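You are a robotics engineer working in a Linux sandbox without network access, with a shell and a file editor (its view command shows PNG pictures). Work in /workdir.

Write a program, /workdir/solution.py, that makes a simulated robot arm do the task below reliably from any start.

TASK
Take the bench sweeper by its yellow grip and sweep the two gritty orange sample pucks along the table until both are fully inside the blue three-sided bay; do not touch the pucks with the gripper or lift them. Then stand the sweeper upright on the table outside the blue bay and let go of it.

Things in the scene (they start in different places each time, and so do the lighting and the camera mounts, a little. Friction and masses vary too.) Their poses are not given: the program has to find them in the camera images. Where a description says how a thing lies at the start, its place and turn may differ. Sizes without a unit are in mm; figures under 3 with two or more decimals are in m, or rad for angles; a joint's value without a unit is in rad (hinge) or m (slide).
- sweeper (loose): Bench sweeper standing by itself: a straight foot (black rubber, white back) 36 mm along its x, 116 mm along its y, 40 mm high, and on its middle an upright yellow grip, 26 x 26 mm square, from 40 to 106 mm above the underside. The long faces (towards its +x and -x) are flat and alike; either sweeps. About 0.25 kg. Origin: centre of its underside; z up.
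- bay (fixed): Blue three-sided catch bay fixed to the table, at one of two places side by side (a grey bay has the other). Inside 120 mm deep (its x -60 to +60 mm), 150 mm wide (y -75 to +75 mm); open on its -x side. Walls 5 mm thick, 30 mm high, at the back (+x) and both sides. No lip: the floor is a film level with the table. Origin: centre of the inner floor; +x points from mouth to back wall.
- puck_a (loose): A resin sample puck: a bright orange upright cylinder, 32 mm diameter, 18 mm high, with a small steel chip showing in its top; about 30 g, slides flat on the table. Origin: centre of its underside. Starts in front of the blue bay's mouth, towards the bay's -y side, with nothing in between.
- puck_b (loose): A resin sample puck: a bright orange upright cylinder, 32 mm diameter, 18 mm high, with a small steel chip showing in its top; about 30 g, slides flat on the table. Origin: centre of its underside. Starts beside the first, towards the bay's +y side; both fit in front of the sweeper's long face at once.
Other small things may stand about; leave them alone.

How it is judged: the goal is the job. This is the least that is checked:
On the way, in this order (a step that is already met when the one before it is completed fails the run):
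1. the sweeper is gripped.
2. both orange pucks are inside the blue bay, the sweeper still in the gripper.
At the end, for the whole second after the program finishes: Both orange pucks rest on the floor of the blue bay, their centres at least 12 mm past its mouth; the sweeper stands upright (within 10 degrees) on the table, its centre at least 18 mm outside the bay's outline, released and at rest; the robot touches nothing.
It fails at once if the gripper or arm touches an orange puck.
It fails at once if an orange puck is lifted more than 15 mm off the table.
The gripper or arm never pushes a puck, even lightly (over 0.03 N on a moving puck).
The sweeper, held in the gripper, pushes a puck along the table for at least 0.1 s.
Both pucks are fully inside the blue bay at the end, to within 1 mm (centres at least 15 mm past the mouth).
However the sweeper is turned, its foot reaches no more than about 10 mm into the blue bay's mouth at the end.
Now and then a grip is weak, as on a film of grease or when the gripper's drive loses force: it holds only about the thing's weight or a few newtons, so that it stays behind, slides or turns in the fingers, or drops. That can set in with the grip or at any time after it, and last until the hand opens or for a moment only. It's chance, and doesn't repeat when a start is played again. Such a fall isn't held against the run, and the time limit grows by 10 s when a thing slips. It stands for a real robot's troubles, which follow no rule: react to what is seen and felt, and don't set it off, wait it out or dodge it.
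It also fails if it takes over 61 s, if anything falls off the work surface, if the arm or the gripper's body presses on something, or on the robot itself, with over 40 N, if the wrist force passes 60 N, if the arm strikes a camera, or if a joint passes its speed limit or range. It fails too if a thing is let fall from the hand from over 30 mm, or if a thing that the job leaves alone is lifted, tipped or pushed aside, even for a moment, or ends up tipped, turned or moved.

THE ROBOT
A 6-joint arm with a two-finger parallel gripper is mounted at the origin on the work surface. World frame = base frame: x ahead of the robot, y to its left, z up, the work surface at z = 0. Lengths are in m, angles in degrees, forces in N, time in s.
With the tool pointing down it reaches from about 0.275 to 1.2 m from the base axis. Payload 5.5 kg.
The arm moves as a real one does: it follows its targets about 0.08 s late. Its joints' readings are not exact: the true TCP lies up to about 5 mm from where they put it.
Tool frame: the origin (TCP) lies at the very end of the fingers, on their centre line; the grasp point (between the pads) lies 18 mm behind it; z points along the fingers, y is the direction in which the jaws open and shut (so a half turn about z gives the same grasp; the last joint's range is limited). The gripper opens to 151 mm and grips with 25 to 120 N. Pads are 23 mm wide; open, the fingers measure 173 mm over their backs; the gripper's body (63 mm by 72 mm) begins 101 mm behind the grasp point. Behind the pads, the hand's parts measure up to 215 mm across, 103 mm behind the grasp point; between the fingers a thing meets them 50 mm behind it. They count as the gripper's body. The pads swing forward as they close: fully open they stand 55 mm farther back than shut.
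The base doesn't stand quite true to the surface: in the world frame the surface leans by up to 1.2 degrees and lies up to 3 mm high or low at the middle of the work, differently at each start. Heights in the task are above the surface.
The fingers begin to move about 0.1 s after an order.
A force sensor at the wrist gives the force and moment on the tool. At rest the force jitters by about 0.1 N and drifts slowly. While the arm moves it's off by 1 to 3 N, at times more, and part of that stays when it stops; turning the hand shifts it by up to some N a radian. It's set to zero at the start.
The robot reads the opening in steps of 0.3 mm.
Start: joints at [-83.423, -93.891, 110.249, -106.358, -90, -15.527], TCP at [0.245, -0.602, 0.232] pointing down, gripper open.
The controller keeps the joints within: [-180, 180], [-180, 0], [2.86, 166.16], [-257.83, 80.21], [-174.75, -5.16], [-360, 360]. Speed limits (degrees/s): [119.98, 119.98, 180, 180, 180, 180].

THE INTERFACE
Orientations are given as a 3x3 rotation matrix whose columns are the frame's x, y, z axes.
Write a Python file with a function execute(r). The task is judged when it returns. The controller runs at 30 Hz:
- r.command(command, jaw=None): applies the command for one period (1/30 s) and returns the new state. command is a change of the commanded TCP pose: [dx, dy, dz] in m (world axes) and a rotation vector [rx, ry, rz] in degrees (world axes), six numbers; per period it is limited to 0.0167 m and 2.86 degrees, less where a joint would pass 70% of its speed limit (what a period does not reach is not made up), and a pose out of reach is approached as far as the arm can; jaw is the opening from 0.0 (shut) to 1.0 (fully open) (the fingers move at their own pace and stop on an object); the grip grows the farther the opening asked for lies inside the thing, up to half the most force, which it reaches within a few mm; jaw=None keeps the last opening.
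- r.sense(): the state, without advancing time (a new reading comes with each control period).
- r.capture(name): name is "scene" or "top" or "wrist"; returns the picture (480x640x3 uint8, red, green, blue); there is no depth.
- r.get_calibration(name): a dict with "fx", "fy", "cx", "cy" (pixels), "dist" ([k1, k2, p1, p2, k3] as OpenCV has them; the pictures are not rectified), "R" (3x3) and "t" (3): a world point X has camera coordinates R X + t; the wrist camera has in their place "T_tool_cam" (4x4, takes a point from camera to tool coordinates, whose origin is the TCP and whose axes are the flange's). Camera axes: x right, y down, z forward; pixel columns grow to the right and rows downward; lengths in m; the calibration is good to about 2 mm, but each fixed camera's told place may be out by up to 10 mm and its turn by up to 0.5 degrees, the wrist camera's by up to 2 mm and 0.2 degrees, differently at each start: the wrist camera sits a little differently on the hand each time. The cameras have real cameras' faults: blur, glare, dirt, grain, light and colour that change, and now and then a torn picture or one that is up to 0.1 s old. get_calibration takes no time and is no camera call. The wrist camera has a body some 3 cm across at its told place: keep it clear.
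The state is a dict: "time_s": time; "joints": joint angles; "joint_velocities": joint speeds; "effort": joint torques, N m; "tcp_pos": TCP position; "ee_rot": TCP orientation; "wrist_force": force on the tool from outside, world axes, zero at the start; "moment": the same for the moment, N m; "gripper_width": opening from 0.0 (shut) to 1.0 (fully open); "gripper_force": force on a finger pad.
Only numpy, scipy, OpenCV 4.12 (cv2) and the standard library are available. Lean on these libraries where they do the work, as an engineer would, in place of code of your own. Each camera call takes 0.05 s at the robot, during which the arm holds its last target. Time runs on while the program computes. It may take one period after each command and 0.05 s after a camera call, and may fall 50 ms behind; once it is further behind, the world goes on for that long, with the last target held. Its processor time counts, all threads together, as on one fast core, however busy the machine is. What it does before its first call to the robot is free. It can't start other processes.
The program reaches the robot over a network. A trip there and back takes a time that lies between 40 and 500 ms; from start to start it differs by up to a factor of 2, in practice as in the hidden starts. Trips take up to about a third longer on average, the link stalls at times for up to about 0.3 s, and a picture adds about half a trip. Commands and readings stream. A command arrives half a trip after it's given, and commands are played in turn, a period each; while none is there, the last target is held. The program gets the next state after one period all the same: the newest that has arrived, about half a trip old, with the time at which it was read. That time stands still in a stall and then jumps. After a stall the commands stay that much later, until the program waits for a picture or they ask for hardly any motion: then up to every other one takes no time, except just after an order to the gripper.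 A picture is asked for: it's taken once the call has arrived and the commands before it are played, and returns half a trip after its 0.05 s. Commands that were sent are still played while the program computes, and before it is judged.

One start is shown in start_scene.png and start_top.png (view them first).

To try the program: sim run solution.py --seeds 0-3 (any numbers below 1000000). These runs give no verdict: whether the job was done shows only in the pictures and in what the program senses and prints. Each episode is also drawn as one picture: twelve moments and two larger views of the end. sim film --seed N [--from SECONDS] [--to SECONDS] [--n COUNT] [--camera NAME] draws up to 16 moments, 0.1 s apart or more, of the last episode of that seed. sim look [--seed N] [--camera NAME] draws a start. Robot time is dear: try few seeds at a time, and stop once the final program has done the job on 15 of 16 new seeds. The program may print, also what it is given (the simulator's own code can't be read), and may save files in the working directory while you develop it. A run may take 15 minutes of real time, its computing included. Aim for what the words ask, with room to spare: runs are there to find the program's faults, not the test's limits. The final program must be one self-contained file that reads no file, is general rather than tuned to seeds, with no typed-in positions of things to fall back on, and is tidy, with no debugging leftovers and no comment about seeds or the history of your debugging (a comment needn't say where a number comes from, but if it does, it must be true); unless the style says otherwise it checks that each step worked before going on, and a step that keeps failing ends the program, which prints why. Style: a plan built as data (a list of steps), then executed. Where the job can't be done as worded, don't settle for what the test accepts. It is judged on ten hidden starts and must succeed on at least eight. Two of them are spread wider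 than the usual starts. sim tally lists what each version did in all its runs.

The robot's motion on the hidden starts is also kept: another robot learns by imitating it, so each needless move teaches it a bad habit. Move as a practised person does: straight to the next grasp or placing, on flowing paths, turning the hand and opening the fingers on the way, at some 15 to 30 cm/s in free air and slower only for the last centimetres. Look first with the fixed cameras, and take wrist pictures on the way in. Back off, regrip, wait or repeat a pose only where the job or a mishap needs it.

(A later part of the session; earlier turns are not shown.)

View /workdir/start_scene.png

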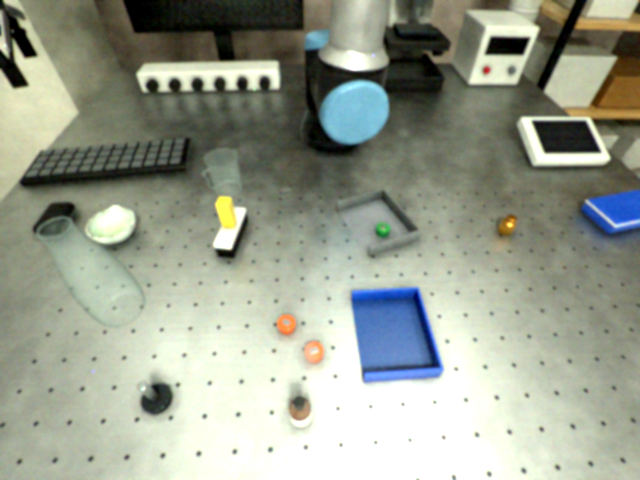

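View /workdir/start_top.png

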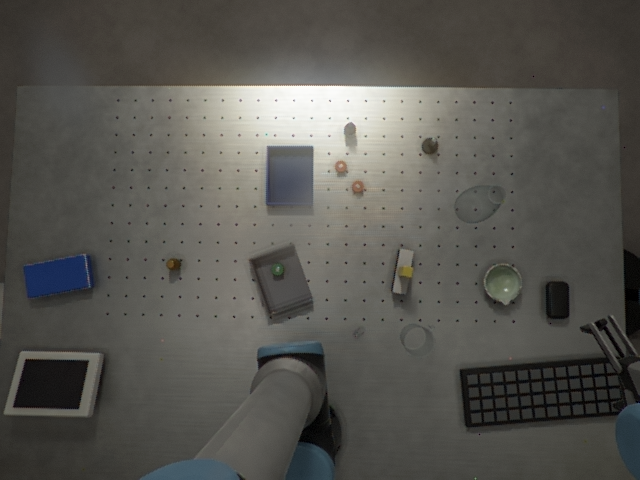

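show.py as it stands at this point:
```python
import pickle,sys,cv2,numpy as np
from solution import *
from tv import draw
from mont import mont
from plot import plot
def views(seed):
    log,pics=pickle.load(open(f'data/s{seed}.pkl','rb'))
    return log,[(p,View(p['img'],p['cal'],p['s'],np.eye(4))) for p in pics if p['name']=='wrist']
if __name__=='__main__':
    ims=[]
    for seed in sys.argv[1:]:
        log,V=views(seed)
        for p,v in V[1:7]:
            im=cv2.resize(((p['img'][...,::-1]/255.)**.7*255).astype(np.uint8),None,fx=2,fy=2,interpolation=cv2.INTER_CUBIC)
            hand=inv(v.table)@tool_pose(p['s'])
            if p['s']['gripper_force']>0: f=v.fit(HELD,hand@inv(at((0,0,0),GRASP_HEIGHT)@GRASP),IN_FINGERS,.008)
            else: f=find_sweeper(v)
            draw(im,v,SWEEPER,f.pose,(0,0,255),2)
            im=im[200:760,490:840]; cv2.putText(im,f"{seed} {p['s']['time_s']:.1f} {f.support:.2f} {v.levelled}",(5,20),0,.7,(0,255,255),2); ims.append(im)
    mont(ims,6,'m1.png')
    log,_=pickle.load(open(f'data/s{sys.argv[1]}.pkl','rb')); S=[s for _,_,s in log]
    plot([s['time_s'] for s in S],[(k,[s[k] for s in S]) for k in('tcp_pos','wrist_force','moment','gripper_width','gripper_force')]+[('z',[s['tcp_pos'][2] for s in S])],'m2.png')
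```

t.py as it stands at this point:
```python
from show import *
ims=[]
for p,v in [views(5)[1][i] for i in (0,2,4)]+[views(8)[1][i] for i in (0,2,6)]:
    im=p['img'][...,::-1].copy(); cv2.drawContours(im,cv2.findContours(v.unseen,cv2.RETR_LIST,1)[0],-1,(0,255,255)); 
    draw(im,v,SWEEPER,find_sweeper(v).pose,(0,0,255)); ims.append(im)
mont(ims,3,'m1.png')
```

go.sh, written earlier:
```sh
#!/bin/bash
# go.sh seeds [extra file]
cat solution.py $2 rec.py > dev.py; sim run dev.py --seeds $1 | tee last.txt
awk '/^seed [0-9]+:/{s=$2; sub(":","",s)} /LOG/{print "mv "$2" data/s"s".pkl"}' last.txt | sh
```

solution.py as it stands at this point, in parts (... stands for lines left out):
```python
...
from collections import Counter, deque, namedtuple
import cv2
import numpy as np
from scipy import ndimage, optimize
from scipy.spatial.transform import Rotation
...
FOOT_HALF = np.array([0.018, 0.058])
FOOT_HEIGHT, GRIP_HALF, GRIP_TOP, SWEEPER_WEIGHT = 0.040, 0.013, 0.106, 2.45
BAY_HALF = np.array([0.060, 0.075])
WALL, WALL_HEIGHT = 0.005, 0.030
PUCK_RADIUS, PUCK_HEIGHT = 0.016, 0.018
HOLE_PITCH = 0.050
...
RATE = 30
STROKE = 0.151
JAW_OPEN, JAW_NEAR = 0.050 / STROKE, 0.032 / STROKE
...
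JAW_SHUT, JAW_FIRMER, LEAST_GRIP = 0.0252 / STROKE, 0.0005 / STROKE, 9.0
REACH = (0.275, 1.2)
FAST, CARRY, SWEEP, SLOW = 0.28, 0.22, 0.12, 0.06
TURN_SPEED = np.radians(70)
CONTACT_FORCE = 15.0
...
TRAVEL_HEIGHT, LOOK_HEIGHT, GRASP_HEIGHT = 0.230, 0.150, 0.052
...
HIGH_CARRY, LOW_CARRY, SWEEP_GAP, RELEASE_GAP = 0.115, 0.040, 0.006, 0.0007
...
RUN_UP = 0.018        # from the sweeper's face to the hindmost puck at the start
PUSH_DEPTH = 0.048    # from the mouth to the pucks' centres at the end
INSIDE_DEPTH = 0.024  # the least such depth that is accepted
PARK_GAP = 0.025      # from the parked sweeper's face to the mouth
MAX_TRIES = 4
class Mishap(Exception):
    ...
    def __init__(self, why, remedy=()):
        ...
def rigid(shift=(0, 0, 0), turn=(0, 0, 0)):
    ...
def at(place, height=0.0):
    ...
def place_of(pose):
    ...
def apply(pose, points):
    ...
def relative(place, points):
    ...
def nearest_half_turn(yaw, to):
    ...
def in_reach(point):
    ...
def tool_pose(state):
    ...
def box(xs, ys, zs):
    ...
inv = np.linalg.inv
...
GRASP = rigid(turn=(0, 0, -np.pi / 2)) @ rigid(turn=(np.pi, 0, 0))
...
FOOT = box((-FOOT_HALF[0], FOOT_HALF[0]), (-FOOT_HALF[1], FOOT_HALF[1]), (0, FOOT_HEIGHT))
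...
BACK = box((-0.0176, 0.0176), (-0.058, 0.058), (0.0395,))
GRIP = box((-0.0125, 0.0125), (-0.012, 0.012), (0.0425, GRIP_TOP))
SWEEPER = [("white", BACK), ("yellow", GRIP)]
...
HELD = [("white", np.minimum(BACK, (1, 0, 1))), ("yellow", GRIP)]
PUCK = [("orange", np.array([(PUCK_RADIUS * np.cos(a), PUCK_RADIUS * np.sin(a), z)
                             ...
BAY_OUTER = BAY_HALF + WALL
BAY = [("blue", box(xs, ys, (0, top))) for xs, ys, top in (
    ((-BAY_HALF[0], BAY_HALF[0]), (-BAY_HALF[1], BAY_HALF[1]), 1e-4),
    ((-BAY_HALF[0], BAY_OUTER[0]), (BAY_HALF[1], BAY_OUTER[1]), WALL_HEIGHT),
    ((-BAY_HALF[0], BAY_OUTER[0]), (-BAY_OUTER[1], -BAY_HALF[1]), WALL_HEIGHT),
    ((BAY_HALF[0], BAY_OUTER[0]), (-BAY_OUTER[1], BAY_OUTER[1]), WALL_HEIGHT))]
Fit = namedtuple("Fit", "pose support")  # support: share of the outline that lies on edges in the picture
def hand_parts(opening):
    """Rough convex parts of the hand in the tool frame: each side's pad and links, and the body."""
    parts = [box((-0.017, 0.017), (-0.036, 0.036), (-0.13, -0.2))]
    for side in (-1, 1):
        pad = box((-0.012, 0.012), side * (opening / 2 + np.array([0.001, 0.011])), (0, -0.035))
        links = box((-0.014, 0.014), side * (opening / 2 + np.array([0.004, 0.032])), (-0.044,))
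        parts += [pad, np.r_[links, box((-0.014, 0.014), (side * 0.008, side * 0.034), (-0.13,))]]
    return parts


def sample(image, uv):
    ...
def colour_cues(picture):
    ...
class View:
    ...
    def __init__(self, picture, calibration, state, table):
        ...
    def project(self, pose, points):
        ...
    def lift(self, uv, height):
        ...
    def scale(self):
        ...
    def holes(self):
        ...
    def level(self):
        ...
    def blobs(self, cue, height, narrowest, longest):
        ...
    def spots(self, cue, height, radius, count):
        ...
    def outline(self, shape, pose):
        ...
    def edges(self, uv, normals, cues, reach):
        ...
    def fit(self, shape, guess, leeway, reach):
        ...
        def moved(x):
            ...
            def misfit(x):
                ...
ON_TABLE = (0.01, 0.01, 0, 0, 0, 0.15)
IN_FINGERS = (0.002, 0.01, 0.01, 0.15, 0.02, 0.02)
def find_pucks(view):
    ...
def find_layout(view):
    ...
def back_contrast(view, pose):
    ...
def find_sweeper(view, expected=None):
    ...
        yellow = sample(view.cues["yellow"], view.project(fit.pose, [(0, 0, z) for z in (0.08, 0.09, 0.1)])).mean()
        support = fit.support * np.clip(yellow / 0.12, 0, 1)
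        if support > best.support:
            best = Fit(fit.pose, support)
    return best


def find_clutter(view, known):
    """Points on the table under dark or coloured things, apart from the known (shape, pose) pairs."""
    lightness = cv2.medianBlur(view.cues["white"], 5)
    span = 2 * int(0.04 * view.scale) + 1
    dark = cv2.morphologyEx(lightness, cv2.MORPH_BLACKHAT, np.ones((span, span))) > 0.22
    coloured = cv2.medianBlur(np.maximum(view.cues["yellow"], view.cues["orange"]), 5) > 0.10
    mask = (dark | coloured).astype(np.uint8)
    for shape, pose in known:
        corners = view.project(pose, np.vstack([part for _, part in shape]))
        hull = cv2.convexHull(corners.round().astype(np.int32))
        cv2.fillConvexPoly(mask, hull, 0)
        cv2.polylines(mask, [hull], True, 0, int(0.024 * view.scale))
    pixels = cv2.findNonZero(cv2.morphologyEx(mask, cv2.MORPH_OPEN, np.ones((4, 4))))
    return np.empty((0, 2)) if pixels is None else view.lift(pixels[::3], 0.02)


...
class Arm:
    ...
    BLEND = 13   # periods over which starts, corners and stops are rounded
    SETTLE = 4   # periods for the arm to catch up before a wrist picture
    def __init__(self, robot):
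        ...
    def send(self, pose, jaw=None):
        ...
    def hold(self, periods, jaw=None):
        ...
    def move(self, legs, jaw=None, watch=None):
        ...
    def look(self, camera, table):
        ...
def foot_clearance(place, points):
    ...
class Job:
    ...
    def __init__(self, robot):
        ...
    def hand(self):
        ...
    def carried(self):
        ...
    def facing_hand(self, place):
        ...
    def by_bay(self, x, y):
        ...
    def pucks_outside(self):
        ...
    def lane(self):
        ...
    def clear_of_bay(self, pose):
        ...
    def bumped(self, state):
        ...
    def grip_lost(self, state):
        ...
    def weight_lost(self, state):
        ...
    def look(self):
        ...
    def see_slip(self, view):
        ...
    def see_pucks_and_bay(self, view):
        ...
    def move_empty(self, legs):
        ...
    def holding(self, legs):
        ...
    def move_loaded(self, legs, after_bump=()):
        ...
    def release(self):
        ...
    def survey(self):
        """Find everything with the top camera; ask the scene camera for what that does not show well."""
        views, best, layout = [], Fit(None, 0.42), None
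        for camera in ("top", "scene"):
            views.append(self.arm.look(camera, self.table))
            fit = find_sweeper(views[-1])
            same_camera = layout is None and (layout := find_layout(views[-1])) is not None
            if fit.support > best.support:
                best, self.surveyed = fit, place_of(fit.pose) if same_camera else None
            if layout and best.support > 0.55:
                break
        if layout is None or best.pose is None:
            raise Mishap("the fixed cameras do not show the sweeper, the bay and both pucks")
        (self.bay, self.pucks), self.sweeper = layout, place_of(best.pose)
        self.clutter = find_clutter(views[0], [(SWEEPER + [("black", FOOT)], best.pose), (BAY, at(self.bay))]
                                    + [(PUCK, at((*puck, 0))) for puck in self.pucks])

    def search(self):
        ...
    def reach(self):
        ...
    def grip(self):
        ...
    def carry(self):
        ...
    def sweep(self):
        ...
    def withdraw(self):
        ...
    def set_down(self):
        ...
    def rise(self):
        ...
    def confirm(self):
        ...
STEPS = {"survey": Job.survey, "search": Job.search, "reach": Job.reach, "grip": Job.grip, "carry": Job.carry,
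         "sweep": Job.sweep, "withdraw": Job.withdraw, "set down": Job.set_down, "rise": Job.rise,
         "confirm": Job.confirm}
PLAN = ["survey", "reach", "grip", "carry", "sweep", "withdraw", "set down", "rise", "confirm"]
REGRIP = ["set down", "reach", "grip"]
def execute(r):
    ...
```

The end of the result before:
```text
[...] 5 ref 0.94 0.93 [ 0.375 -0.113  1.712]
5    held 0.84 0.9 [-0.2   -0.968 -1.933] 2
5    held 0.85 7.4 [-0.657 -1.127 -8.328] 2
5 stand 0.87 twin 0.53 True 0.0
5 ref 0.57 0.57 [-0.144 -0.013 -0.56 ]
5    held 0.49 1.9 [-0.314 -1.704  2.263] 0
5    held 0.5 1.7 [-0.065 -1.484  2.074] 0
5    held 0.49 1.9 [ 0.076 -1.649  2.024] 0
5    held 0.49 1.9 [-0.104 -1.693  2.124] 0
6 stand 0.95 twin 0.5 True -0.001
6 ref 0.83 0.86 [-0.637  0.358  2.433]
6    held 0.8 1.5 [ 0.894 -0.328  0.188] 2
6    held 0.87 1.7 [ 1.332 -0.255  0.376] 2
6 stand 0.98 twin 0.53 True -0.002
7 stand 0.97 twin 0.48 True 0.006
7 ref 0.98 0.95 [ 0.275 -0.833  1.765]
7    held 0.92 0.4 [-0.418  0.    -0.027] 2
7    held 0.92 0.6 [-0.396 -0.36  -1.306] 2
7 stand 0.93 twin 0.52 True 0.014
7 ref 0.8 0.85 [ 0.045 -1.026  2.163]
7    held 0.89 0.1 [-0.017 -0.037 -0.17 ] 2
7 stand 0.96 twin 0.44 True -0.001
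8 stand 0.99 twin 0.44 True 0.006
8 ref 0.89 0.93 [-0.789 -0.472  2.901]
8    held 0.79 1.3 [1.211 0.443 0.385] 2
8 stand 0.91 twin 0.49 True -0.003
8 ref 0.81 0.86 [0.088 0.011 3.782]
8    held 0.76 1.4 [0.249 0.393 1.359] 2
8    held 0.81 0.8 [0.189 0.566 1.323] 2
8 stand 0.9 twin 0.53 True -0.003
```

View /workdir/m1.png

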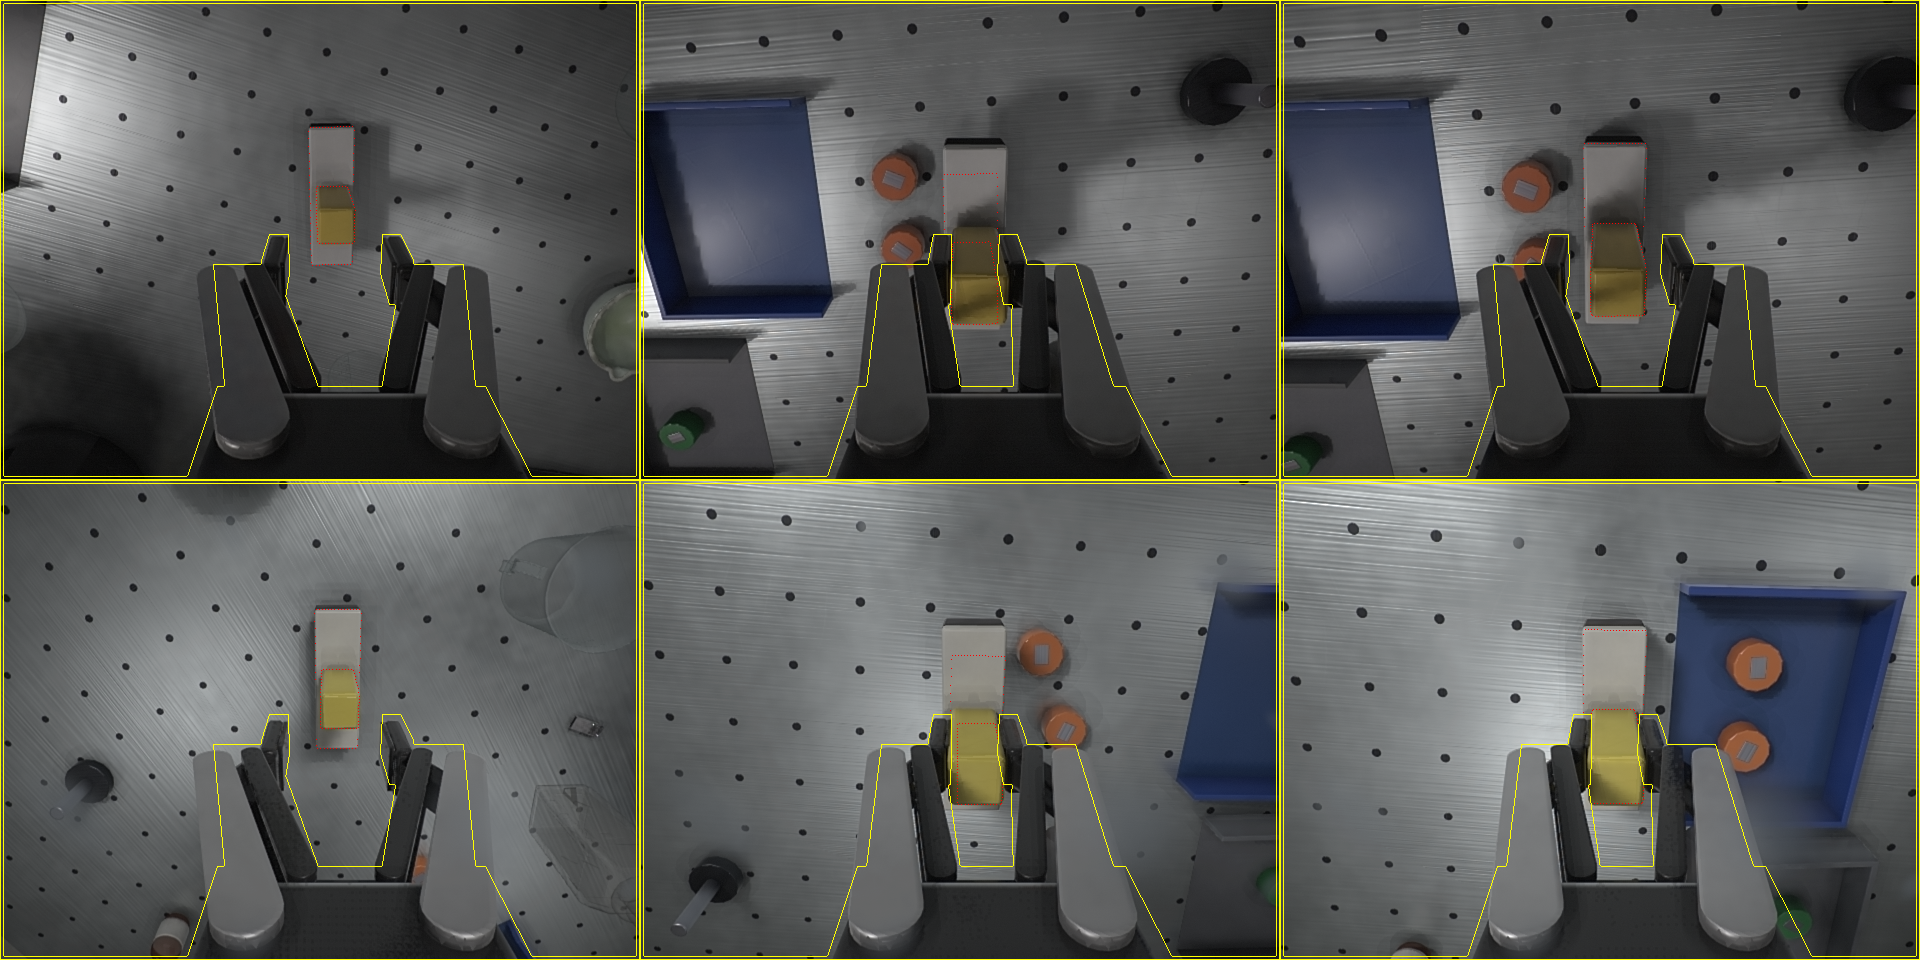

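```bash
cd /workdir; sed -i 's/np.array(\[0.004, 0.032\])/np.array([0.004, 0.036])/; s/side \* 0.034), (-0.13/side * 0.039), (-0.13/' solution.py; ./go.sh 10-15 | grep -v -e drawn -e LOG -e printed
```

```text
seed 10: ran (14.64 s, 0.54 s of it while the program computed)
  peaks (forces smoothed over 0.04 s; joint_speed as a share of its limit): {'wrist_N': 10.49, 'joint_speed': 0.52}
    0.00 survey
    0.17 reach
    reach 0.9 [-0.0002 -0.0037  0.0106]
    2.74 grip
    grip 0.02567500663129974 16.049209982156754 [-3.3111  5.2381  7.654 ] 0.8137254901960784 [ 0.0003 -0.0011 -0.0163]
    4.62 carry
    clear True
    bay [0.82, 0.82] [-0.0045  0.0007  0.0115] [-0.0031 -0.0008 -0.0023  0.001 ]
    held 0.89 1.6 [ 0.8135 -0.4882 -1.0809] 14.4
    7.28 sweep
    9.54 withdraw
    bay [0.79, 0.79] [ 0.0021 -0.0015  0.0042] [0.0009 0.0012 0.0012 0.0003]
    held 0.89 2.0 [ 0.9972 -0.6916 -0.9176] 14.4
    pucks [-0.0102  0.0311 -0.0095 -0.0196] gap 0.005527330547508147
    10.68 set down
    11.71 rise
    12.58 confirm
    bay [0.95, 0.96] [-0.001  -0.0001 -0.0026] [-0.0003  0.0001 -0.0001 -0.0001]
    final 0.9968137 [-0.1023  0.0038] [-0.01    0.0303 -0.0094 -0.0206]
    Done: both pucks are in the bay and the sweeper stands outside it.
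seed 11: ran (14.12 s, 0.54 s of it while the program computed)
  peaks (forces smoothed over 0.04 s; joint_speed as a share of its limit): {'wrist_N': 3.2, 'joint_speed': 0.44}
    0.00 survey
    0.17 reach
    reach 0.99 [0.0044 0.0004 0.0016]
    2.90 grip
    grip 0.02567500663129974 14.904528558254242 [0.1584 0.5153 1.8342] 0.8555781752726094 [ 0.0003 -0.0006 -0.0034]
    4.88 carry
    clear True
    bay [0.84, 0.84] [-0.0016 -0.0001 -0.0051] [-0.0039 -0.0003 -0.0007  0.0001]
    held 0.78 2.5 [-0.0226 -0.2622 -1.7803] 14.7
    6.83 sweep
    9.43 withdraw
    bay [0.74, 0.75] [-0.0007 -0.0015 -0.0002] [-0.002   0.0006 -0.0018  0.0009]
    held 0.8 1.6 [-0.0146  0.1498 -1.5728] 14.8
    pucks [-0.0097 -0.0264 -0.0101  0.0217] gap 0.0057482031062943695
    10.54 set down
    11.41 rise
    12.28 confirm
    bay [0.96, 0.96] [ 0.0001 -0.0001  0.002 ] [-0.0009 -0.0004 -0.0009 -0.0003]
    final 0.80546474 [-0.1022 -0.0009] [-0.0102 -0.0255 -0.0104  0.0227]
    Done: both pucks are in the bay and the sweeper stands outside it.
seed 12: ran (13.97 s, 0.56 s of it while the program computed)
  peaks (forces smoothed over 0.04 s; joint_speed as a share of its limit): {'wrist_N': 4.18, 'joint_speed': 0.43}
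    0.00 survey
    0.14 reach
    reach 0.91 [-0.0033 -0.0069  0.0117]
    3.37 grip
    grip 0.02567500663129974 14.963783472776413 [-0.5887 -0.6147  0.7888] 0.8543730972048181 [ 0.0004  0.0009 -0.0072]
    5.18 carry
    clear True
    bay [0.85, 0.85] [-0.0032  0.0007  0.0137] [-0.0027 -0.0008 -0.002  -0.0009]
    held 0.88 0.9 [-0.2775  0.1971 -1.5052] 14.9
    6.68 sweep
    9.28 withdraw
    bay [0.82, 0.85] [-0.0001 -0.0015  0.0014] [-0.003  -0.0004 -0.0017  0.    ]
    held 0.91 1.3 [-0.7297  0.2137 -1.8483] 14.9
    pucks [-0.0107 -0.0305 -0.0111  0.0268] gap 0.005921063800299976
    10.45 set down
    11.29 rise
    12.15 confirm
    bay [0.96, 0.95] [-0.0004  0.0001 -0.0012] [-0.0009 -0.0005 -0.0008 -0.0003]
    final 0.90505266 [-0.1024 -0.0012] [-0.0113 -0.0301 -0.0116  0.0271]
    Done: both pucks are in the bay and the sweeper stands outside it.
seed 13: ran (14.67 s, 0.57 s of it while the program computed)
  peaks (forces smoothed over 0.04 s; joint_speed as a share of its limit): {'wrist_N': 3.44, 'joint_speed': 0.24}
    0.00 survey
    0.18 reach
    reach 0.78 [-0.0139 -0.0058 -0.0154]
    2.83 grip
    grip 0.02567500663129974 14.849673360586166 [0.5866 0.781  1.7378] 0.6891810678121612 [-0.0004  0.      0.0013]
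    4.75 carry
    clear True
    bay [0.93, 0.91] [-0.0006 -0.0027  0.0041] [-0.0009 -0.0044 -0.0006 -0.0034]
    held 0.87 1.2 [ 0.265   0.068  -3.3451] 14.7
    7.35 sweep
    9.81 withdraw
    bay [0.75, 0.75] [-0.     -0.0022  0.0012] [-0.0006 -0.0001 -0.0008  0.0004]
    held 0.9 0.8 [-0.1094  0.0995 -2.5109] 14.8
    pucks [-0.0095 -0.0283 -0.0099  0.0301] gap 0.005408075740253947
    11.02 set down
    11.93 rise
    12.78 confirm
    bay [0.89, 0.92] [-0.0002 -0.0003 -0.0012] [-0.0006 -0.0002 -0.0009 -0.0003]
    final 0.98051244 [-0.1009  0.0009] [-0.0095 -0.0275 -0.0099  0.0305]
    Done: both pucks are in the bay and the sweeper stands outside it.
seed 14: ran (14.2 s, 0.42 s of it while the program computed)
  peaks (forces smoothed over 0.04 s; joint_speed as a share of its limit): {'wrist_N': 3.34, 'joint_speed': 0.46}
    0.00 survey
    0.22 reach
    reach 0.95 [-0.001  -0.0091  0.0005]
    2.98 grip
    grip 0.02567500663129974 15.075541287660599 [-0.4055  0.7705  1.3342] 0.9453639691158876 [ 0.0001 -0.0002 -0.0027]
    4.88 carry
    clear True
    bay [0.82, 0.82] [ 0.0009 -0.0005  0.0021] [ 0.0003 -0.0004 -0.0008 -0.0014]
    held 0.79 0.8 [-0.3185 -0.5997 -1.3147] 14.9
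    6.88 sweep
    9.25 withdraw
    bay [0.75, 0.78] [ 0.0017 -0.0012  0.0028] [0.0012 0.0014 0.001  0.0009]
    held 0.82 1.1 [ 0.1227 -0.8887 -2.0611] 14.9
    pucks [-0.0097  0.0252 -0.0095 -0.0211] gap 0.005810254697190792
    10.51 set down
    11.40 rise
    12.29 confirm
    bay [0.97, 0.97] [-0.0007  0.0001  0.0007] [ 0.0002 -0.0002  0.0001 -0.0001]
    final 0.84350204 [-0.1018  0.0025] [-0.0099  0.0244 -0.0099 -0.022 ]
    Done: both pucks are in the bay and the sweeper stands outside it.
seed 15: ran (15.02 s, 0.43 s of it while the program computed)
  peaks (forces smoothed over 0.04 s; joint_speed as a share of its limit): {'wrist_N': 4.75, 'joint_speed': 0.23}
    0.00 survey
    0.23 reach
    reach 0.98 [-0.0046 -0.0035  0.0803]
    2.88 grip
    grip 0.02567500663129974 14.766011238098145 [-1.2787 -0.3237  2.3848] 0.9496318067823137 [ 0.0018  0.0013 -0.0069]
    4.97 carry
    clear True
    bay [0.9, 0.91] [ 0.0008 -0.0005  0.0043] [ 0.0021 -0.0012  0.0003 -0.0007]
    held 0.94 1.0 [-0.7081  0.7592 -1.1545] 14.7
    7.75 sweep
    9.90 withdraw
    bay [0.86, 0.89] [ 0.0001 -0.0012 -0.0014] [-0.0017 -0.0005 -0.0007  0.0003]
    held 0.92 1.0 [-0.5908  0.6792 -0.7175] 14.7
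    pucks [-0.0106 -0.0208 -0.0115  0.0203] gap 0.0057787056764295325
    11.24 set down
    12.18 rise
    13.06 confirm
    bay [0.96, 0.96] [-0.0003  0.0002  0.0003] [-0.0009  0.0001 -0.0007 -0.0005]
    final 0.9438632 [-0.1026  0.0001] [-0.0114 -0.0205 -0.0118  0.0209]
    Done: both pucks are in the bay and the sweeper stands outside it.
6 run
```

```bash
cd /workdir; cat > inj.py <<'E'

_ex0 = execute
def execute(r):
    step, delay, length, width, hide, high = SCEN
    st = dict(n=None, jaw=None, over=False)
    if high:
        globals()['find_clutter'] = lambda v, k: np.array([k[0][1][:2, 3]])
    orig = STEPS[step]
    def wrapped(job):
        if st['n'] is None: st['n'] = 0
        return orig(job)
    STEPS[step] = wrapped
    def fake(s):
        if hide and st['n'] is not None and not st['over'] and delay <= st['n'] < delay + length + 12:
            s = dict(s); s['gripper_force'] = 15.0
        return s
    class W:
        def command(s, c, jaw=None):
            if jaw is not None: st['jaw'] = jaw
            j = st['jaw']
            if st['n'] is not None and not st['over']:
                st['n'] += 1
                if st['n'] >= delay and j > JAW_NEAR: st['over'] = True
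                elif delay <= st['n'] < delay + length: j = width / 151
            return fake(r.command(c, j))
        def sense(s): return fake(r.sense())
        def capture(s, n): return r.capture(n)
        def get_calibration(s, n): return r.get_calibration(n)
    _ex0(W())
E
cat > inj.sh <<'E'
#!/bin/bash
# inj.sh seed "scenario"
(cat solution.py; echo "SCEN=($2)"; cat inj.py rec.py) > inj_$1.py; sim run inj_$1.py --seeds $1 > out_$1.txt
awk '/^seed [0-9]+:/{s=$2; sub(":","",s)} /LOG/{print "mv "$2" data/s"s".pkl"}' out_$1.txt | sh
echo "== $2"; grep -v -e LOG -e printed -e ' bay \[' -e '^1 run' out_$1.txt; rm inj_$1.py
E
chmod +x inj.sh
./inj.sh 16 "'carry',0,999,26.3,1,0"; ./inj.sh 17 "'carry',24,999,26.3,1,0"; ./inj.sh 18 "'sweep',40,999,26.3,1,0"; ./inj.sh 19 "'carry',24,999,34,0,0"
```

```text
== 'carry',0,999,26.3,1,0
seed 16: ran (18.38 s, 0.65 s of it while the program computed)
  peaks (forces smoothed over 0.04 s; joint_speed as a share of its limit): {'wrist_N': 6.1, 'joint_speed': 0.45}
    0.00 survey
    0.25 reach
    reach 0.99 [0.0022 0.0087 0.0215]
    2.94 grip
    grip 0.02567500663129974 15.076375007629395 [-2.1948  1.2228  3.6126] 0.9428571428571428 [ 0.0006 -0.0004 -0.0054]
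    4.86 carry
    clear True
    held 0.47 35.4 [ -4.7393  19.4535 -28.7961] 15.0
    track 0.61872256 [ 0.4162 -0.1584 -0.5442] 0.9316239316239316 [ 0.4129 -0.1574  0.0036] [ 0.0402 -0.0187  0.999 ]
    carry: the weight is gone and the sweeper has slipped.
    6.07 set down
    6.57 reach
    reach 1.0 [-0.0003 -0.0001  0.0059]
    7.09 grip
    grip 0.02567500663129974 14.937370866537094 [-3.1438  2.0627  4.7326] 0.9345794392523364 [ 0.0004 -0.0004 -0.0071]
    8.78 carry
    clear True
    held 0.94 1.2 [ 0.3441 -0.3005 -0.8651] 14.8
    11.06 sweep
    13.30 withdraw
    held 0.93 1.3 [ 0.4351 -0.3102 -0.6202] 14.8
    pucks [-0.0102  0.0328 -0.0094 -0.0283] gap 0.005771625106262862
    14.56 set down
    15.46 rise
    16.32 confirm
    final 0.9749221 [-0.1021  0.0023] [-0.0101  0.0322 -0.0097 -0.0293]
    Done: both pucks are in the bay and the sweeper stands outside it.
seed 16 drawn, picture: /workdir/pics/film_20_16.png
== 'carry',24,999,26.3,1,0
seed 17: ran (19.32 s, 0.74 s of it while the program computed)
  peaks (forces smoothed over 0.04 s; joint_speed as a share of its limit): {'wrist_N': 11.51, 'joint_speed': 0.49}
    0.00 survey
    0.19 reach
    reach 0.69 [ 0.0055 -0.0101  0.0126]
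    2.48 grip
    grip 0.02567500663129974 14.996584206819534 [0.7451 0.327  1.6775] 0.6942266384139657 [ 0.0005 -0.0008  0.0056]
    4.42 carry
    clear True
    held 0.24 6.2 [-0.1811 -5.4488 -0.9471] 15.0
    track 0.71710145 [ 0.4123 -0.2579  2.0629] 0.3558676064734093 [ 0.4581 -0.2339  0.0054] [-0.1301 -0.0486  0.9903]
    carry: the weight is gone and the sweeper has slipped.
    6.30 set down
    6.75 reach
    reach 0.88 [-0.0008  0.0002 -0.0013]
    8.02 grip
    grip 0.02567500663129974 15.007269233465195 [-0.6881  0.8691  2.8685] 0.8468801814447576 [ 0.0004 -0.0005 -0.0162]
    9.90 carry
    clear True
    held 0.84 0.5 [-0.2499 -0.4061 -0.0249] 14.8
    11.62 sweep
    14.38 withdraw
    held 0.95 1.1 [-0.3066 -0.3023  0.657 ] 14.9
    pucks [-0.0076 -0.0276 -0.0087  0.0308] gap 0.006287138503468501
    15.63 set down
    16.50 rise
    17.37 confirm
    final 0.9784867 [-0.1005  0.0018] [-0.0081 -0.0278 -0.0089  0.0306]
    Done: both pucks are in the bay and the sweeper stands outside it.
seed 17 drawn, picture: /workdir/pics/film_21_17.png
== 'sweep',40,999,26.3,1,0
seed 18: ran (18.17 s, 0.58 s of it while the program computed)
  peaks (forces smoothed over 0.04 s; joint_speed as a share of its limit): {'wrist_N': 5.4, 'joint_speed': 0.35}
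    0.00 survey
    0.26 reach
    reach 0.89 [-0.008  -0.0044  0.0039]
    3.18 grip
    grip 0.02567500663129974 14.980933517217636 [-0.0215  0.9239  1.5132] 0.8949088910594583 [ 0.0003 -0.     -0.0079]
    5.15 carry
    clear True
    held 0.77 1.7 [-0.0804 -0.8502 -1.5646] 14.9
    7.42 sweep
    held 0.76 9.1 [-1.5618 -1.5912 -5.5918] 15.0
    track 0.8048302 [ 0.5619 -0.0311  1.4599] 0.7597905524462396 [ 0.5618 -0.032   0.0036] [0.0203 0.0077 0.9998]
    sweep: the weight is gone and the sweeper has slipped.
    9.80 set down
    10.22 reach
    reach 0.83 [-0.0004 -0.0011  0.0177]
    10.71 grip
    grip 0.02567500663129974 15.005968362092972 [-0.9229 -0.8962  1.7387] 0.8198541564467762 [ 0.0003  0.0001 -0.0098]
    12.07 sweep
    13.18 withdraw
    held 0.71 0.4 [-0.1142  0.2486 -0.4407] 14.9
    pucks [-0.0098 -0.0273 -0.0101  0.0318] gap 0.0061039357686293455
    14.42 set down
    15.28 rise
    16.07 confirm
    final 0.811755 [-0.1019  0.0019] [-0.0097 -0.027  -0.0103  0.0322]
    Done: both pucks are in the bay and the sweeper stands outside it.
seed 18 drawn, picture: /workdir/pics/film_22_18.png
== 'carry',24,999,34,0,0
seed 19: ran (19.44 s, 0.6 s of it while the program computed)
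  peaks (forces smoothed over 0.04 s; joint_speed as a share of its limit): {'wrist_N': 4.93, 'joint_speed': 0.28}
    0.00 survey
    0.26 reach
    reach 0.78 [-0.0143 -0.0095  0.    ]
    2.82 grip
    grip 0.02567500663129974 14.918740689754486 [-0.4318 -0.2794  1.4554] 0.6236887027297427 [ 0.0003  0.0013 -0.0053]
    4.77 carry
    clear False
    held 0.24 18.3 [ 7.8058  4.343  27.8147] 0.0
    track 0.7351685 [ 0.4908 -0.3371  1.6741] 0.23793987194446592 [ 0.4815 -0.2855  0.1383] [ 0.1828 -0.0421  0.9822]
    carry: the grip went slack and the sweeper has slipped.
    6.34 set down
    6.52 reach
    reach 0.82 [ 0.0005 -0.001   0.0003]
    7.62 grip
    grip 0.02567500663129974 14.917988777160645 [-0.7355 -0.4085  1.4765] 0.7190456287174642 [ 0.0005  0.0012 -0.0077]
    9.53 carry
    clear False
    held 0.74 0.8 [-1.0152  0.3041 -0.4057] 14.7
    12.13 sweep
    14.47 withdraw
    held 0.87 0.5 [-0.0106 -0.1195 -1.9242] 14.8
    pucks [-0.0102 -0.021  -0.0105  0.0267] gap 0.005891835440250098
    15.80 set down
    16.70 rise
    17.54 confirm
    final 0.9582082 [-0.1018  0.0026] [-0.0103 -0.0208 -0.0108  0.0271]
    Done: both pucks are in the bay and the sweeper stands outside it.
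seed 19 drawn, picture: /workdir/pics/film_23_19.png
```

```bash
cd /workdir; sed -i "s/if st\['n'\] >= delay and j > JAW_NEAR: st\['over'\] = True/if st['n'] > delay + 1 and j > JAW_NEAR: st['over'] = True/" inj.py
./inj.sh 20 "'sweep',8,2,27,1,0"; ./inj.sh 21 "'withdraw',5,999,26.3,1,0"; ./inj.sh 22 "'grip',37,999,26.0,0,0"; ./inj.sh 23 "'carry',28,999,26.3,1,1";  ./inj.sh 32 "'carry',30,999,26.3,1,0"; ./inj.sh 47 "'carry',30,3,27,1,0"
```

```text
== 'sweep',8,2,27,1,0
seed 20: stopped at 8.12 s: the force at the wrist passed 60 N (8.12 s, 0.23 s of it while the program computed)
  peaks (forces smoothed over 0.04 s; joint_speed as a share of its limit): {'wrist_N': 61.53, 'joint_speed': 0.48}
    0.00 survey
    0.18 reach
    reach 0.92 [-0.0025  0.0079 -0.0005]
    2.85 grip
    grip 0.02567500663129974 15.046164840459824 [-1.3763  1.2069  3.3032] 0.9145299145299145 [ 0.0003 -0.0004 -0.0078]
    4.69 carry
    clear True
    held 0.92 1.2 [ 0.7085 -0.7651 -1.5236] 14.9
    7.17 sweep
seed 20 drawn, picture: /workdir/pics/film_24_20.png
== 'withdraw',5,999,26.3,1,0
seed 21: ran (17.42 s, 0.58 s of it while the program computed)
  peaks (forces smoothed over 0.04 s; joint_speed as a share of its limit): {'wrist_N': 4.54, 'joint_speed': 0.3}
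    0.00 survey
    0.14 reach
    reach 0.8 [-0.0108 -0.0111  0.006 ]
    2.94 grip
    grip 0.02567500663129974 15.01451924443245 [0.0874 0.1761 1.3542] 0.8274491201026724 [ 0.0004  0.0002 -0.0071]
    4.73 carry
    clear True
    held 0.84 0.8 [-0.3483  0.4091 -0.4529] 14.9
    carry: the weight is gone, but the sweeper is still held.
    5.99 carry
    clear True
    held 0.84 0.7 [0.0434 0.7539 0.7362] 14.9
    7.10 sweep
    9.72 withdraw
    held 0.88 7.2 [ 0.613   0.1936 -4.587 ] 15.0
    track 0.9137719 [ 0.5095 -0.0267  1.4811] 0.880888865705122 [ 0.5094 -0.026   0.0039] [ 0.023  -0.01    0.9997]
    withdraw: the weight is gone and the sweeper has slipped.
    10.99 set down
    11.37 reach
    reach 0.92 [ 0.0001  0.0009 -0.0125]
    11.72 grip
    grip 0.02567500663129974 15.192975997924805 [-0.4751  0.3058  2.0086] 0.9068158561900511 [ 0.0003  0.0001 -0.0045]
    12.94 withdraw
    held 0.87 0.6 [ 0.16    0.2376 -0.4851] 15.0
    pucks [-0.0098 -0.0296 -0.0101  0.03  ] gap 0.005965158241533326
    13.85 set down
    14.70 rise
    15.57 confirm
    final 0.9696119 [-0.102  0.001] [-0.0098 -0.0296 -0.0101  0.0298]
    Done: both pucks are in the bay and the sweeper stands outside it.
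seed 21 drawn, picture: /workdir/pics/film_25_21.png
== 'grip',37,999,26.0,0,0
seed 22: ran (16.97 s, 0.51 s of it while the program computed)
  peaks (forces smoothed over 0.04 s; joint_speed as a share of its limit): {'wrist_N': 3.06, 'joint_speed': 0.22}
    0.00 survey
    0.16 reach
    reach 0.99 [-0.0005  0.001   0.0162]
    2.81 grip
    grip 0.025934350132625995 2.078051883727312 [-0.1316  0.9894  1.3196] 0.9504132231404959 [ 0.0005  0.0004 -0.0004]
    grip: the fingers did not close firmly on the grip.
    5.27 set down
    5.49 reach
    reach 0.92 [ 0.0003  0.0005 -0.0046]
    5.97 grip
    grip 0.02567500663129974 14.988187998533249 [ 0.1122 -0.2732  1.0993] 0.9491525423728814 [ 0.0003  0.0002 -0.0007]
    7.22 carry
    clear True
    held 0.88 0.8 [ 0.3192 -0.2633 -2.4605] 14.9
    9.72 sweep
    12.26 withdraw
    held 0.9 0.8 [ 0.0138 -0.416  -2.0847] 15.0
    pucks [-0.0098 -0.0241 -0.0098  0.0219] gap 0.005664811076423734
    13.42 set down
    14.27 rise
    15.13 confirm
    final 0.9879711 [-0.102   0.0008] [-0.0097 -0.0241 -0.0097  0.0219]
    Done: both pucks are in the bay and the sweeper stands outside it.
seed 22 drawn, picture: /workdir/pics/film_26_22.png
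== 'carry',28,999,26.3,1,1
seed 23: ran (15.9 s, 1.15 s of it while the program computed)
  peaks (forces smoothed over 0.04 s; joint_speed as a share of its limit): {'wrist_N': 4.39, 'joint_speed': 0.34}
    0.00 survey
    0.16 reach
    reach 0.94 [-0.0038  0.0071  0.0075]
    2.90 grip
    grip 0.02567500663129974 14.921490401029587 [0.5759 1.237  1.4637] 0.9049009838674822 [ 0.0003  0.0001 -0.0007]
    4.72 carry
    clear False
    held 0.07 8.2 [ 0.0935 -5.8209 11.1608] 15.0
    track 0.3004562 [ 0.4676 -0.2534  1.0131] 0.08911247528274543 [ 0.4993 -0.134   0.1126] [ 0.1606 -0.0946  0.9825]
    carry: the weight is gone and the sweeper has slipped.
    6.49 set down
    6.87 reach
    reach 0.22 [-0.0309 -0.1189 -0.3908]
    reach: the wrist camera does not show the sweeper standing.
    7.33 rise
    7.89 search
    8.45 reach
    reach 0.17 [ 0.012  -0.0236  0.616 ]
    reach: the wrist camera does not show the sweeper standing.
    9.96 rise
    10.44 search
    search: no camera shows the sweeper standing; it may have fallen over.
    11.32 search
    search: no camera shows the sweeper standing; it may have fallen over.
    12.32 search
    search: no camera shows the sweeper standing; it may have fallen over.
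    13.44 search
    Stopped, as the step 'search' keeps failing: no camera shows the sweeper standing; it may have fallen over.
seed 23 drawn, picture: /workdir/pics/film_27_23.png
== 'carry',30,999,26.3,1,0
seed 32: ran (21.65 s, 0.77 s of it while the program computed)
  peaks (forces smoothed over 0.04 s; joint_speed as a share of its limit): {'wrist_N': 28.84, 'joint_speed': 0.23}
    0.00 survey
    0.23 reach
    reach 0.71 [-0.0027 -0.0158  0.0004]
    2.74 grip
    grip 0.02567500663129974 14.887392371892929 [-0.7794 -0.2658  1.0321] 0.7875933121049813 [ 0.001   0.0011 -0.0141]
    4.67 carry
    clear True
    held 0.18 21.8 [ -5.9761  -1.3302 -12.6042] 15.0
    track 0.25864884 [ 0.5509 -0.1159  0.8916] 0.301908002458871 [ 0.5339 -0.1102 -0.0135] [ 0.0931 -0.0006  0.9957]
    carry: the weight is gone and the sweeper has slipped.
    6.72 set down
    7.18 reach
    reach 0.23 [-0.0026 -0.008   0.1295]
    reach: the wrist camera does not show the sweeper standing.
    7.59 rise
    8.31 search
    8.84 reach
    reach 0.78 [-0.0002 -0.0005  0.0049]
    9.97 grip
    grip 0.02567500663129974 14.89501565694809 [-0.9321 -0.811   1.7044] 0.7291840388457856 [ 0.0011  0.0009 -0.0136]
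    12.00 carry
    clear True
    held 0.75 0.8 [ 0.2262  0.3505 -0.2468] 14.8
    14.24 sweep
    16.70 withdraw
    held 0.79 0.5 [-0.446   0.2914 -0.1235] 14.9
    pucks [-0.0102 -0.0272 -0.0104  0.0252] gap 0.0056158110065690076
    17.94 set down
    18.87 rise
    19.74 confirm
    final 0.86293364 [-0.1012  0.0004] [-0.0101 -0.0265 -0.0108  0.026 ]
    Done: both pucks are in the bay and the sweeper stands outside it.
seed 32 drawn, picture: /workdir/pics/film_28_32.png
== 'carry',30,3,27,1,0
seed 47: stopped at 6.54 s: the force at the wrist passed 60 N (6.54 s, 0.22 s of it while the program computed)
  peaks (forces smoothed over 0.04 s; joint_speed as a share of its limit): {'wrist_N': 60.66, 'joint_speed': 0.32}
    0.00 survey
    0.23 reach
    reach 0.99 [-0.0113 -0.0113  0.0063]
    2.87 grip
    grip 0.02567500663129974 14.98611107468605 [0.5088 0.0819 1.0206] 0.917707006821287 [ 0.0008  0.0009 -0.0037]
    4.90 carry
    clear True
seed 47 drawn, picture: /workdir/pics/film_29_47.png
```

```bash
cd /workdir; sim film --seed 47 --from 5.3 --to 6.6 --n 8 --camera scene; sim film --seed 20 --from 7.3 --to 8.2 --n 8 --camera wrist; cat > t.py <<'E'
from show import *
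ims=[p['img'][...,::-1] for s in (23,32) for p in pickle.load(open(f'data/s{s}.pkl','rb'))[1] if p['name']=='wrist' and 6<p['s']['time_s']<9]
mont(ims,3,'m1.png')
log,_=pickle.load(open(f'data/s21.pkl','rb')); S=[s for _,_,s in log]
plot([s['time_s'] for s in S],[('fz',[np.clip(s['wrist_force'][2],-5,3) for s in S]),('z',[s['tcp_pos'][2] for s in S])],'m2.png',H=300)
E
python3 t.py
```

View /workdir/m1.png

View /workdir/m2.png

```text
picture: /workdir/pics/part_0_47.png
picture: /workdir/pics/part_1_20.png
```

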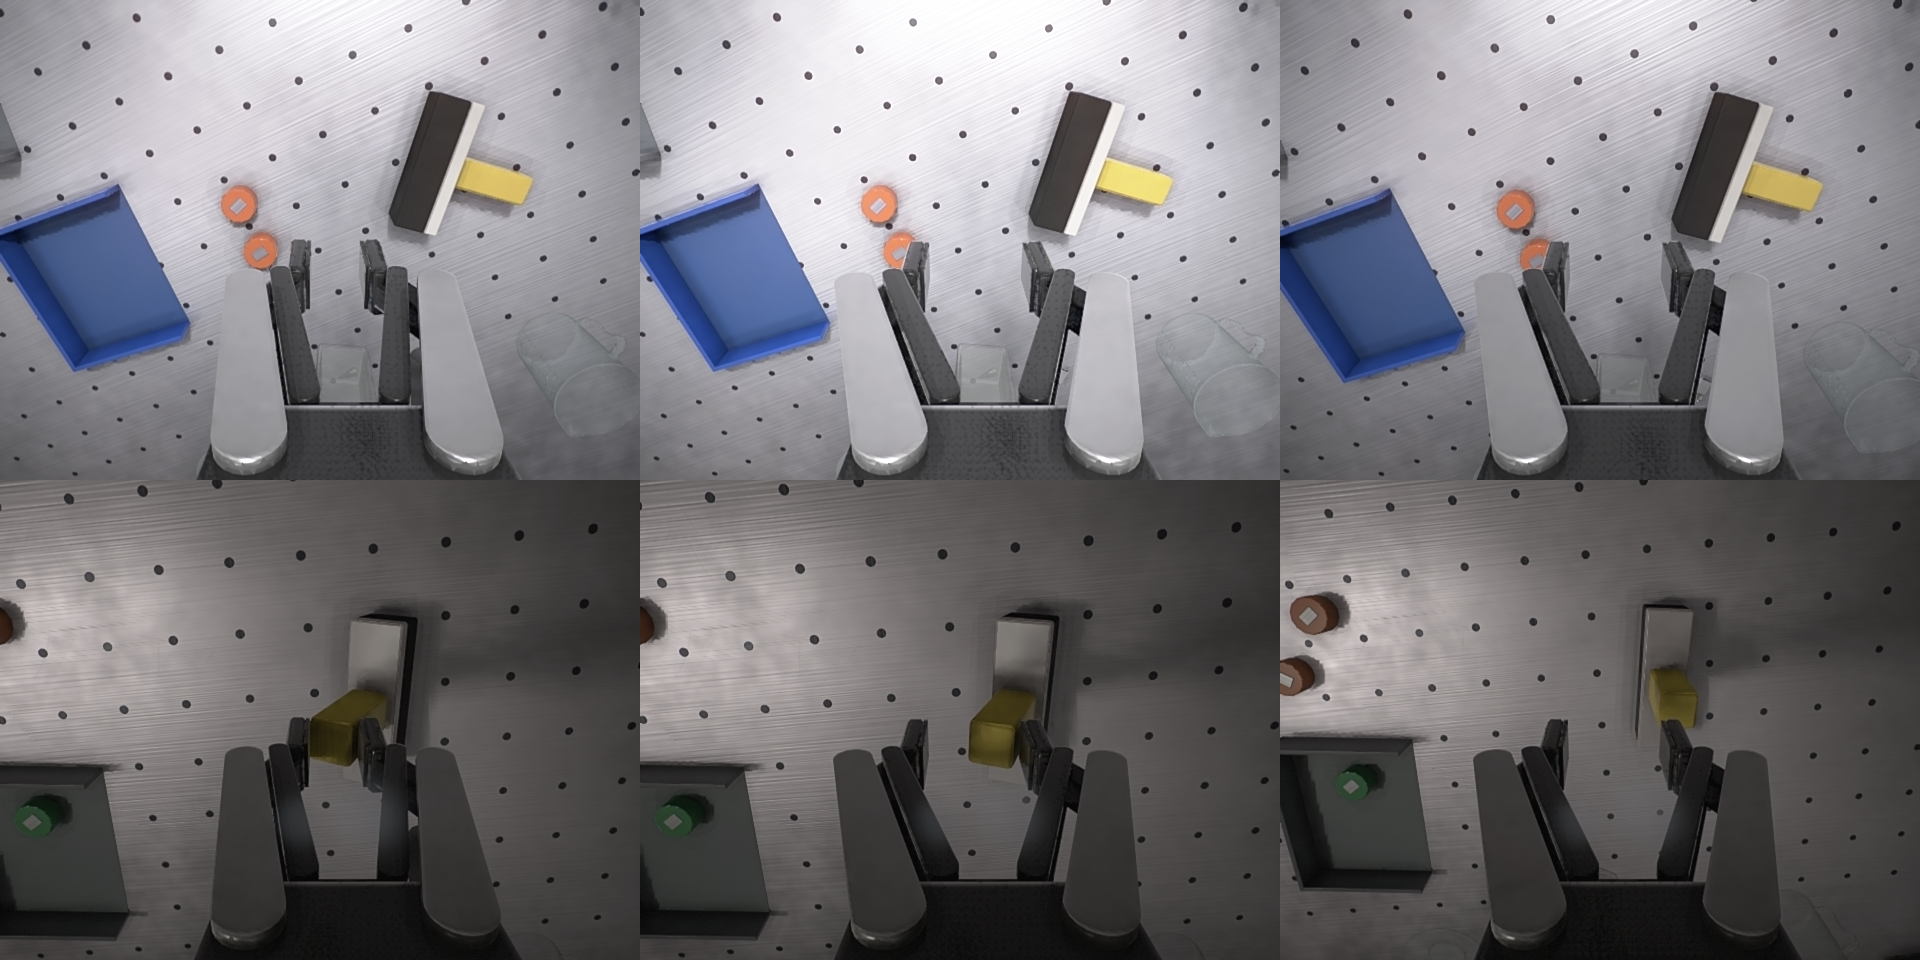

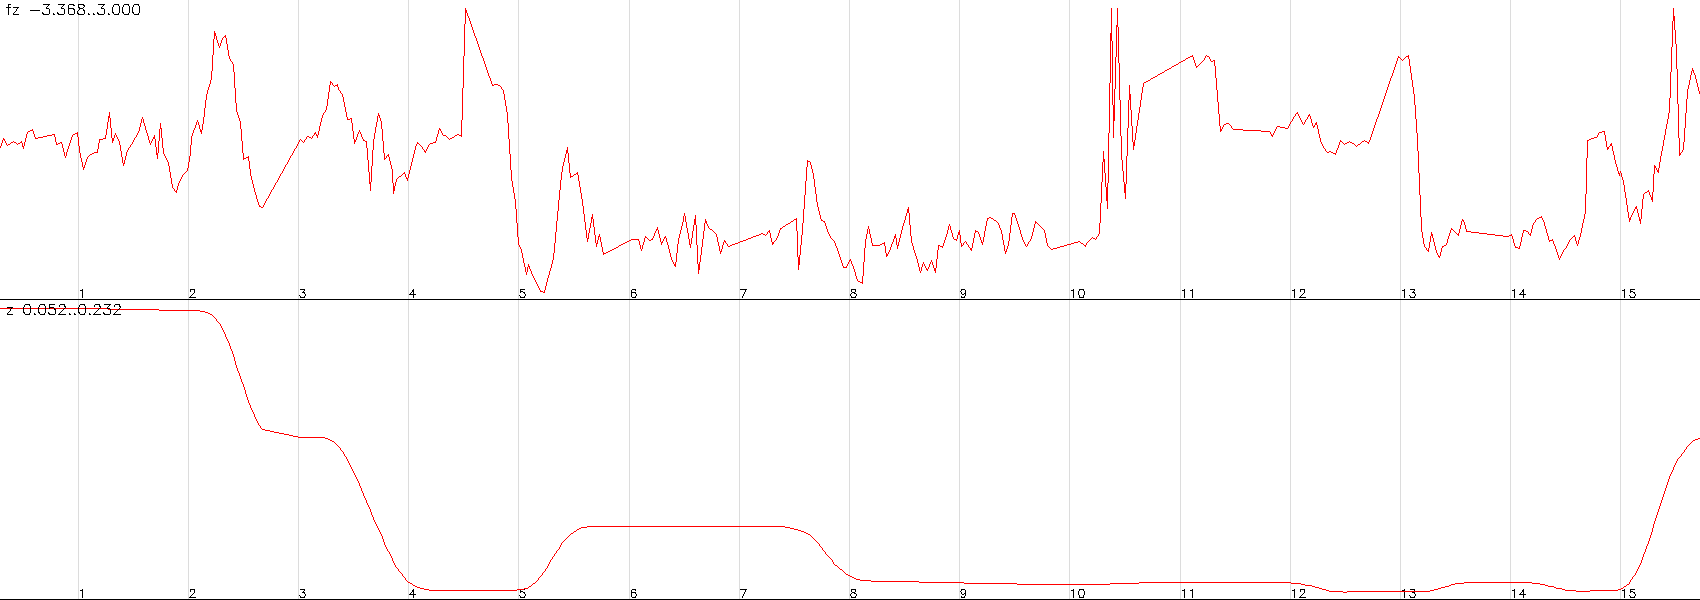

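```bash
cd /workdir; cat > t.py <<'E'
import pickle,numpy as np,sys
A=[];runs=[]
for seed in list(range(10,16))+[21,22,0,2,3,6]:
    log,pics=pickle.load(open(f'data/s{seed}.pkl','rb')); S={s['time_s']:s for _,_,s in log}; S=list(S.values())
    f0=[p for p in pics if p['name']=='wrist'][0]['s']['wrist_force'][2]
    z0=[s for s in S if s['gripper_force']>5][3]['tcp_pos'][2]
    runs.append((seed,S,f0))
for n in (4,5,6,7):
  for m in (0,1.0,1.3,1.6):
    mins=[]
    for seed,S,f0 in runs:
        H=[s for s in S if s['gripper_force']>5]; i0=next(i for i,s in enumerate(H) if s['tcp_pos'][2]>H[3]['tcp_pos'][2]+.003)
        H=[s for s in H[i0:] if s['time_s']<H[i0]['time_s']+4.3]
        t=np.array([s['time_s'] for s in H]); z=np.array([s['tcp_pos'][2] for s in H]); L=f0-np.array([s['wrist_force'][2] for s in H])
        v=[np.median(L[i:i+n])-m*2*np.polyfit(t[i:i+n]-t[i],z[i:i+n],2)[0] for i in range(len(t)-n) if t[i+n-1]-t[i]<.4]
        mins.append(min(v))
    print(n,m,np.round(mins,1))
E
python3 t.py
```

```text
4 0 [1.  1.6 1.7 1.4 1.  1.  0.7 0.8 1.6 1.6 1.6 1.1]
4 1.0 [1.3 1.8 2.3 1.7 1.4 1.3 1.2 1.2 1.9 2.  2.1 1.4]
4 1.3 [1.3 1.9 2.4 1.7 1.5 1.3 1.2 1.4 2.  2.1 2.2 1.4]
4 1.6 [1.3 2.  2.4 1.7 1.5 1.3 1.3 1.4 2.1 2.2 2.3 1.4]
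5 0 [1.1 1.6 1.7 1.5 1.  1.  0.7 0.9 1.8 1.6 1.6 1.1]
5 1.0 [1.3 1.8 2.  1.8 1.3 1.3 1.2 1.3 2.1 1.9 2.1 1.6]
5 1.3 [1.3 1.9 2.  1.8 1.4 1.3 1.3 1.4 2.1 2.  2.2 1.6]
5 1.6 [1.3 2.  2.  1.8 1.4 1.3 1.4 1.5 2.2 2.1 2.3 1.6]
6 0 [1.1 1.7 1.9 1.5 1.1 1.1 0.8 0.9 1.8 1.6 1.7 1.2]
6 1.0 [1.4 2.1 2.  1.9 1.5 1.4 1.2 1.4 2.2 2.  2.1 1.6]
6 1.3 [1.5 2.1 2.1 1.9 1.5 1.4 1.3 1.5 2.3 2.  2.2 1.7]
6 1.6 [1.6 2.1 2.1 1.9 1.5 1.4 1.4 1.6 2.3 2.1 2.3 1.9]
7 0 [1.2 1.8 2.  1.6 1.3 1.1 0.8 0.9 1.9 1.7 1.7 1.2]
7 1.0 [1.5 2.1 2.1 2.  1.5 1.4 1.2 1.4 2.2 1.9 2.1 1.6]
7 1.3 [1.5 2.1 2.1 2.  1.5 1.4 1.3 1.5 2.3 1.9 2.1 1.6]
7 1.6 [1.6 2.1 2.2 2.  1.5 1.4 1.4 1.5 2.4 2.  2.2 1.6]
```

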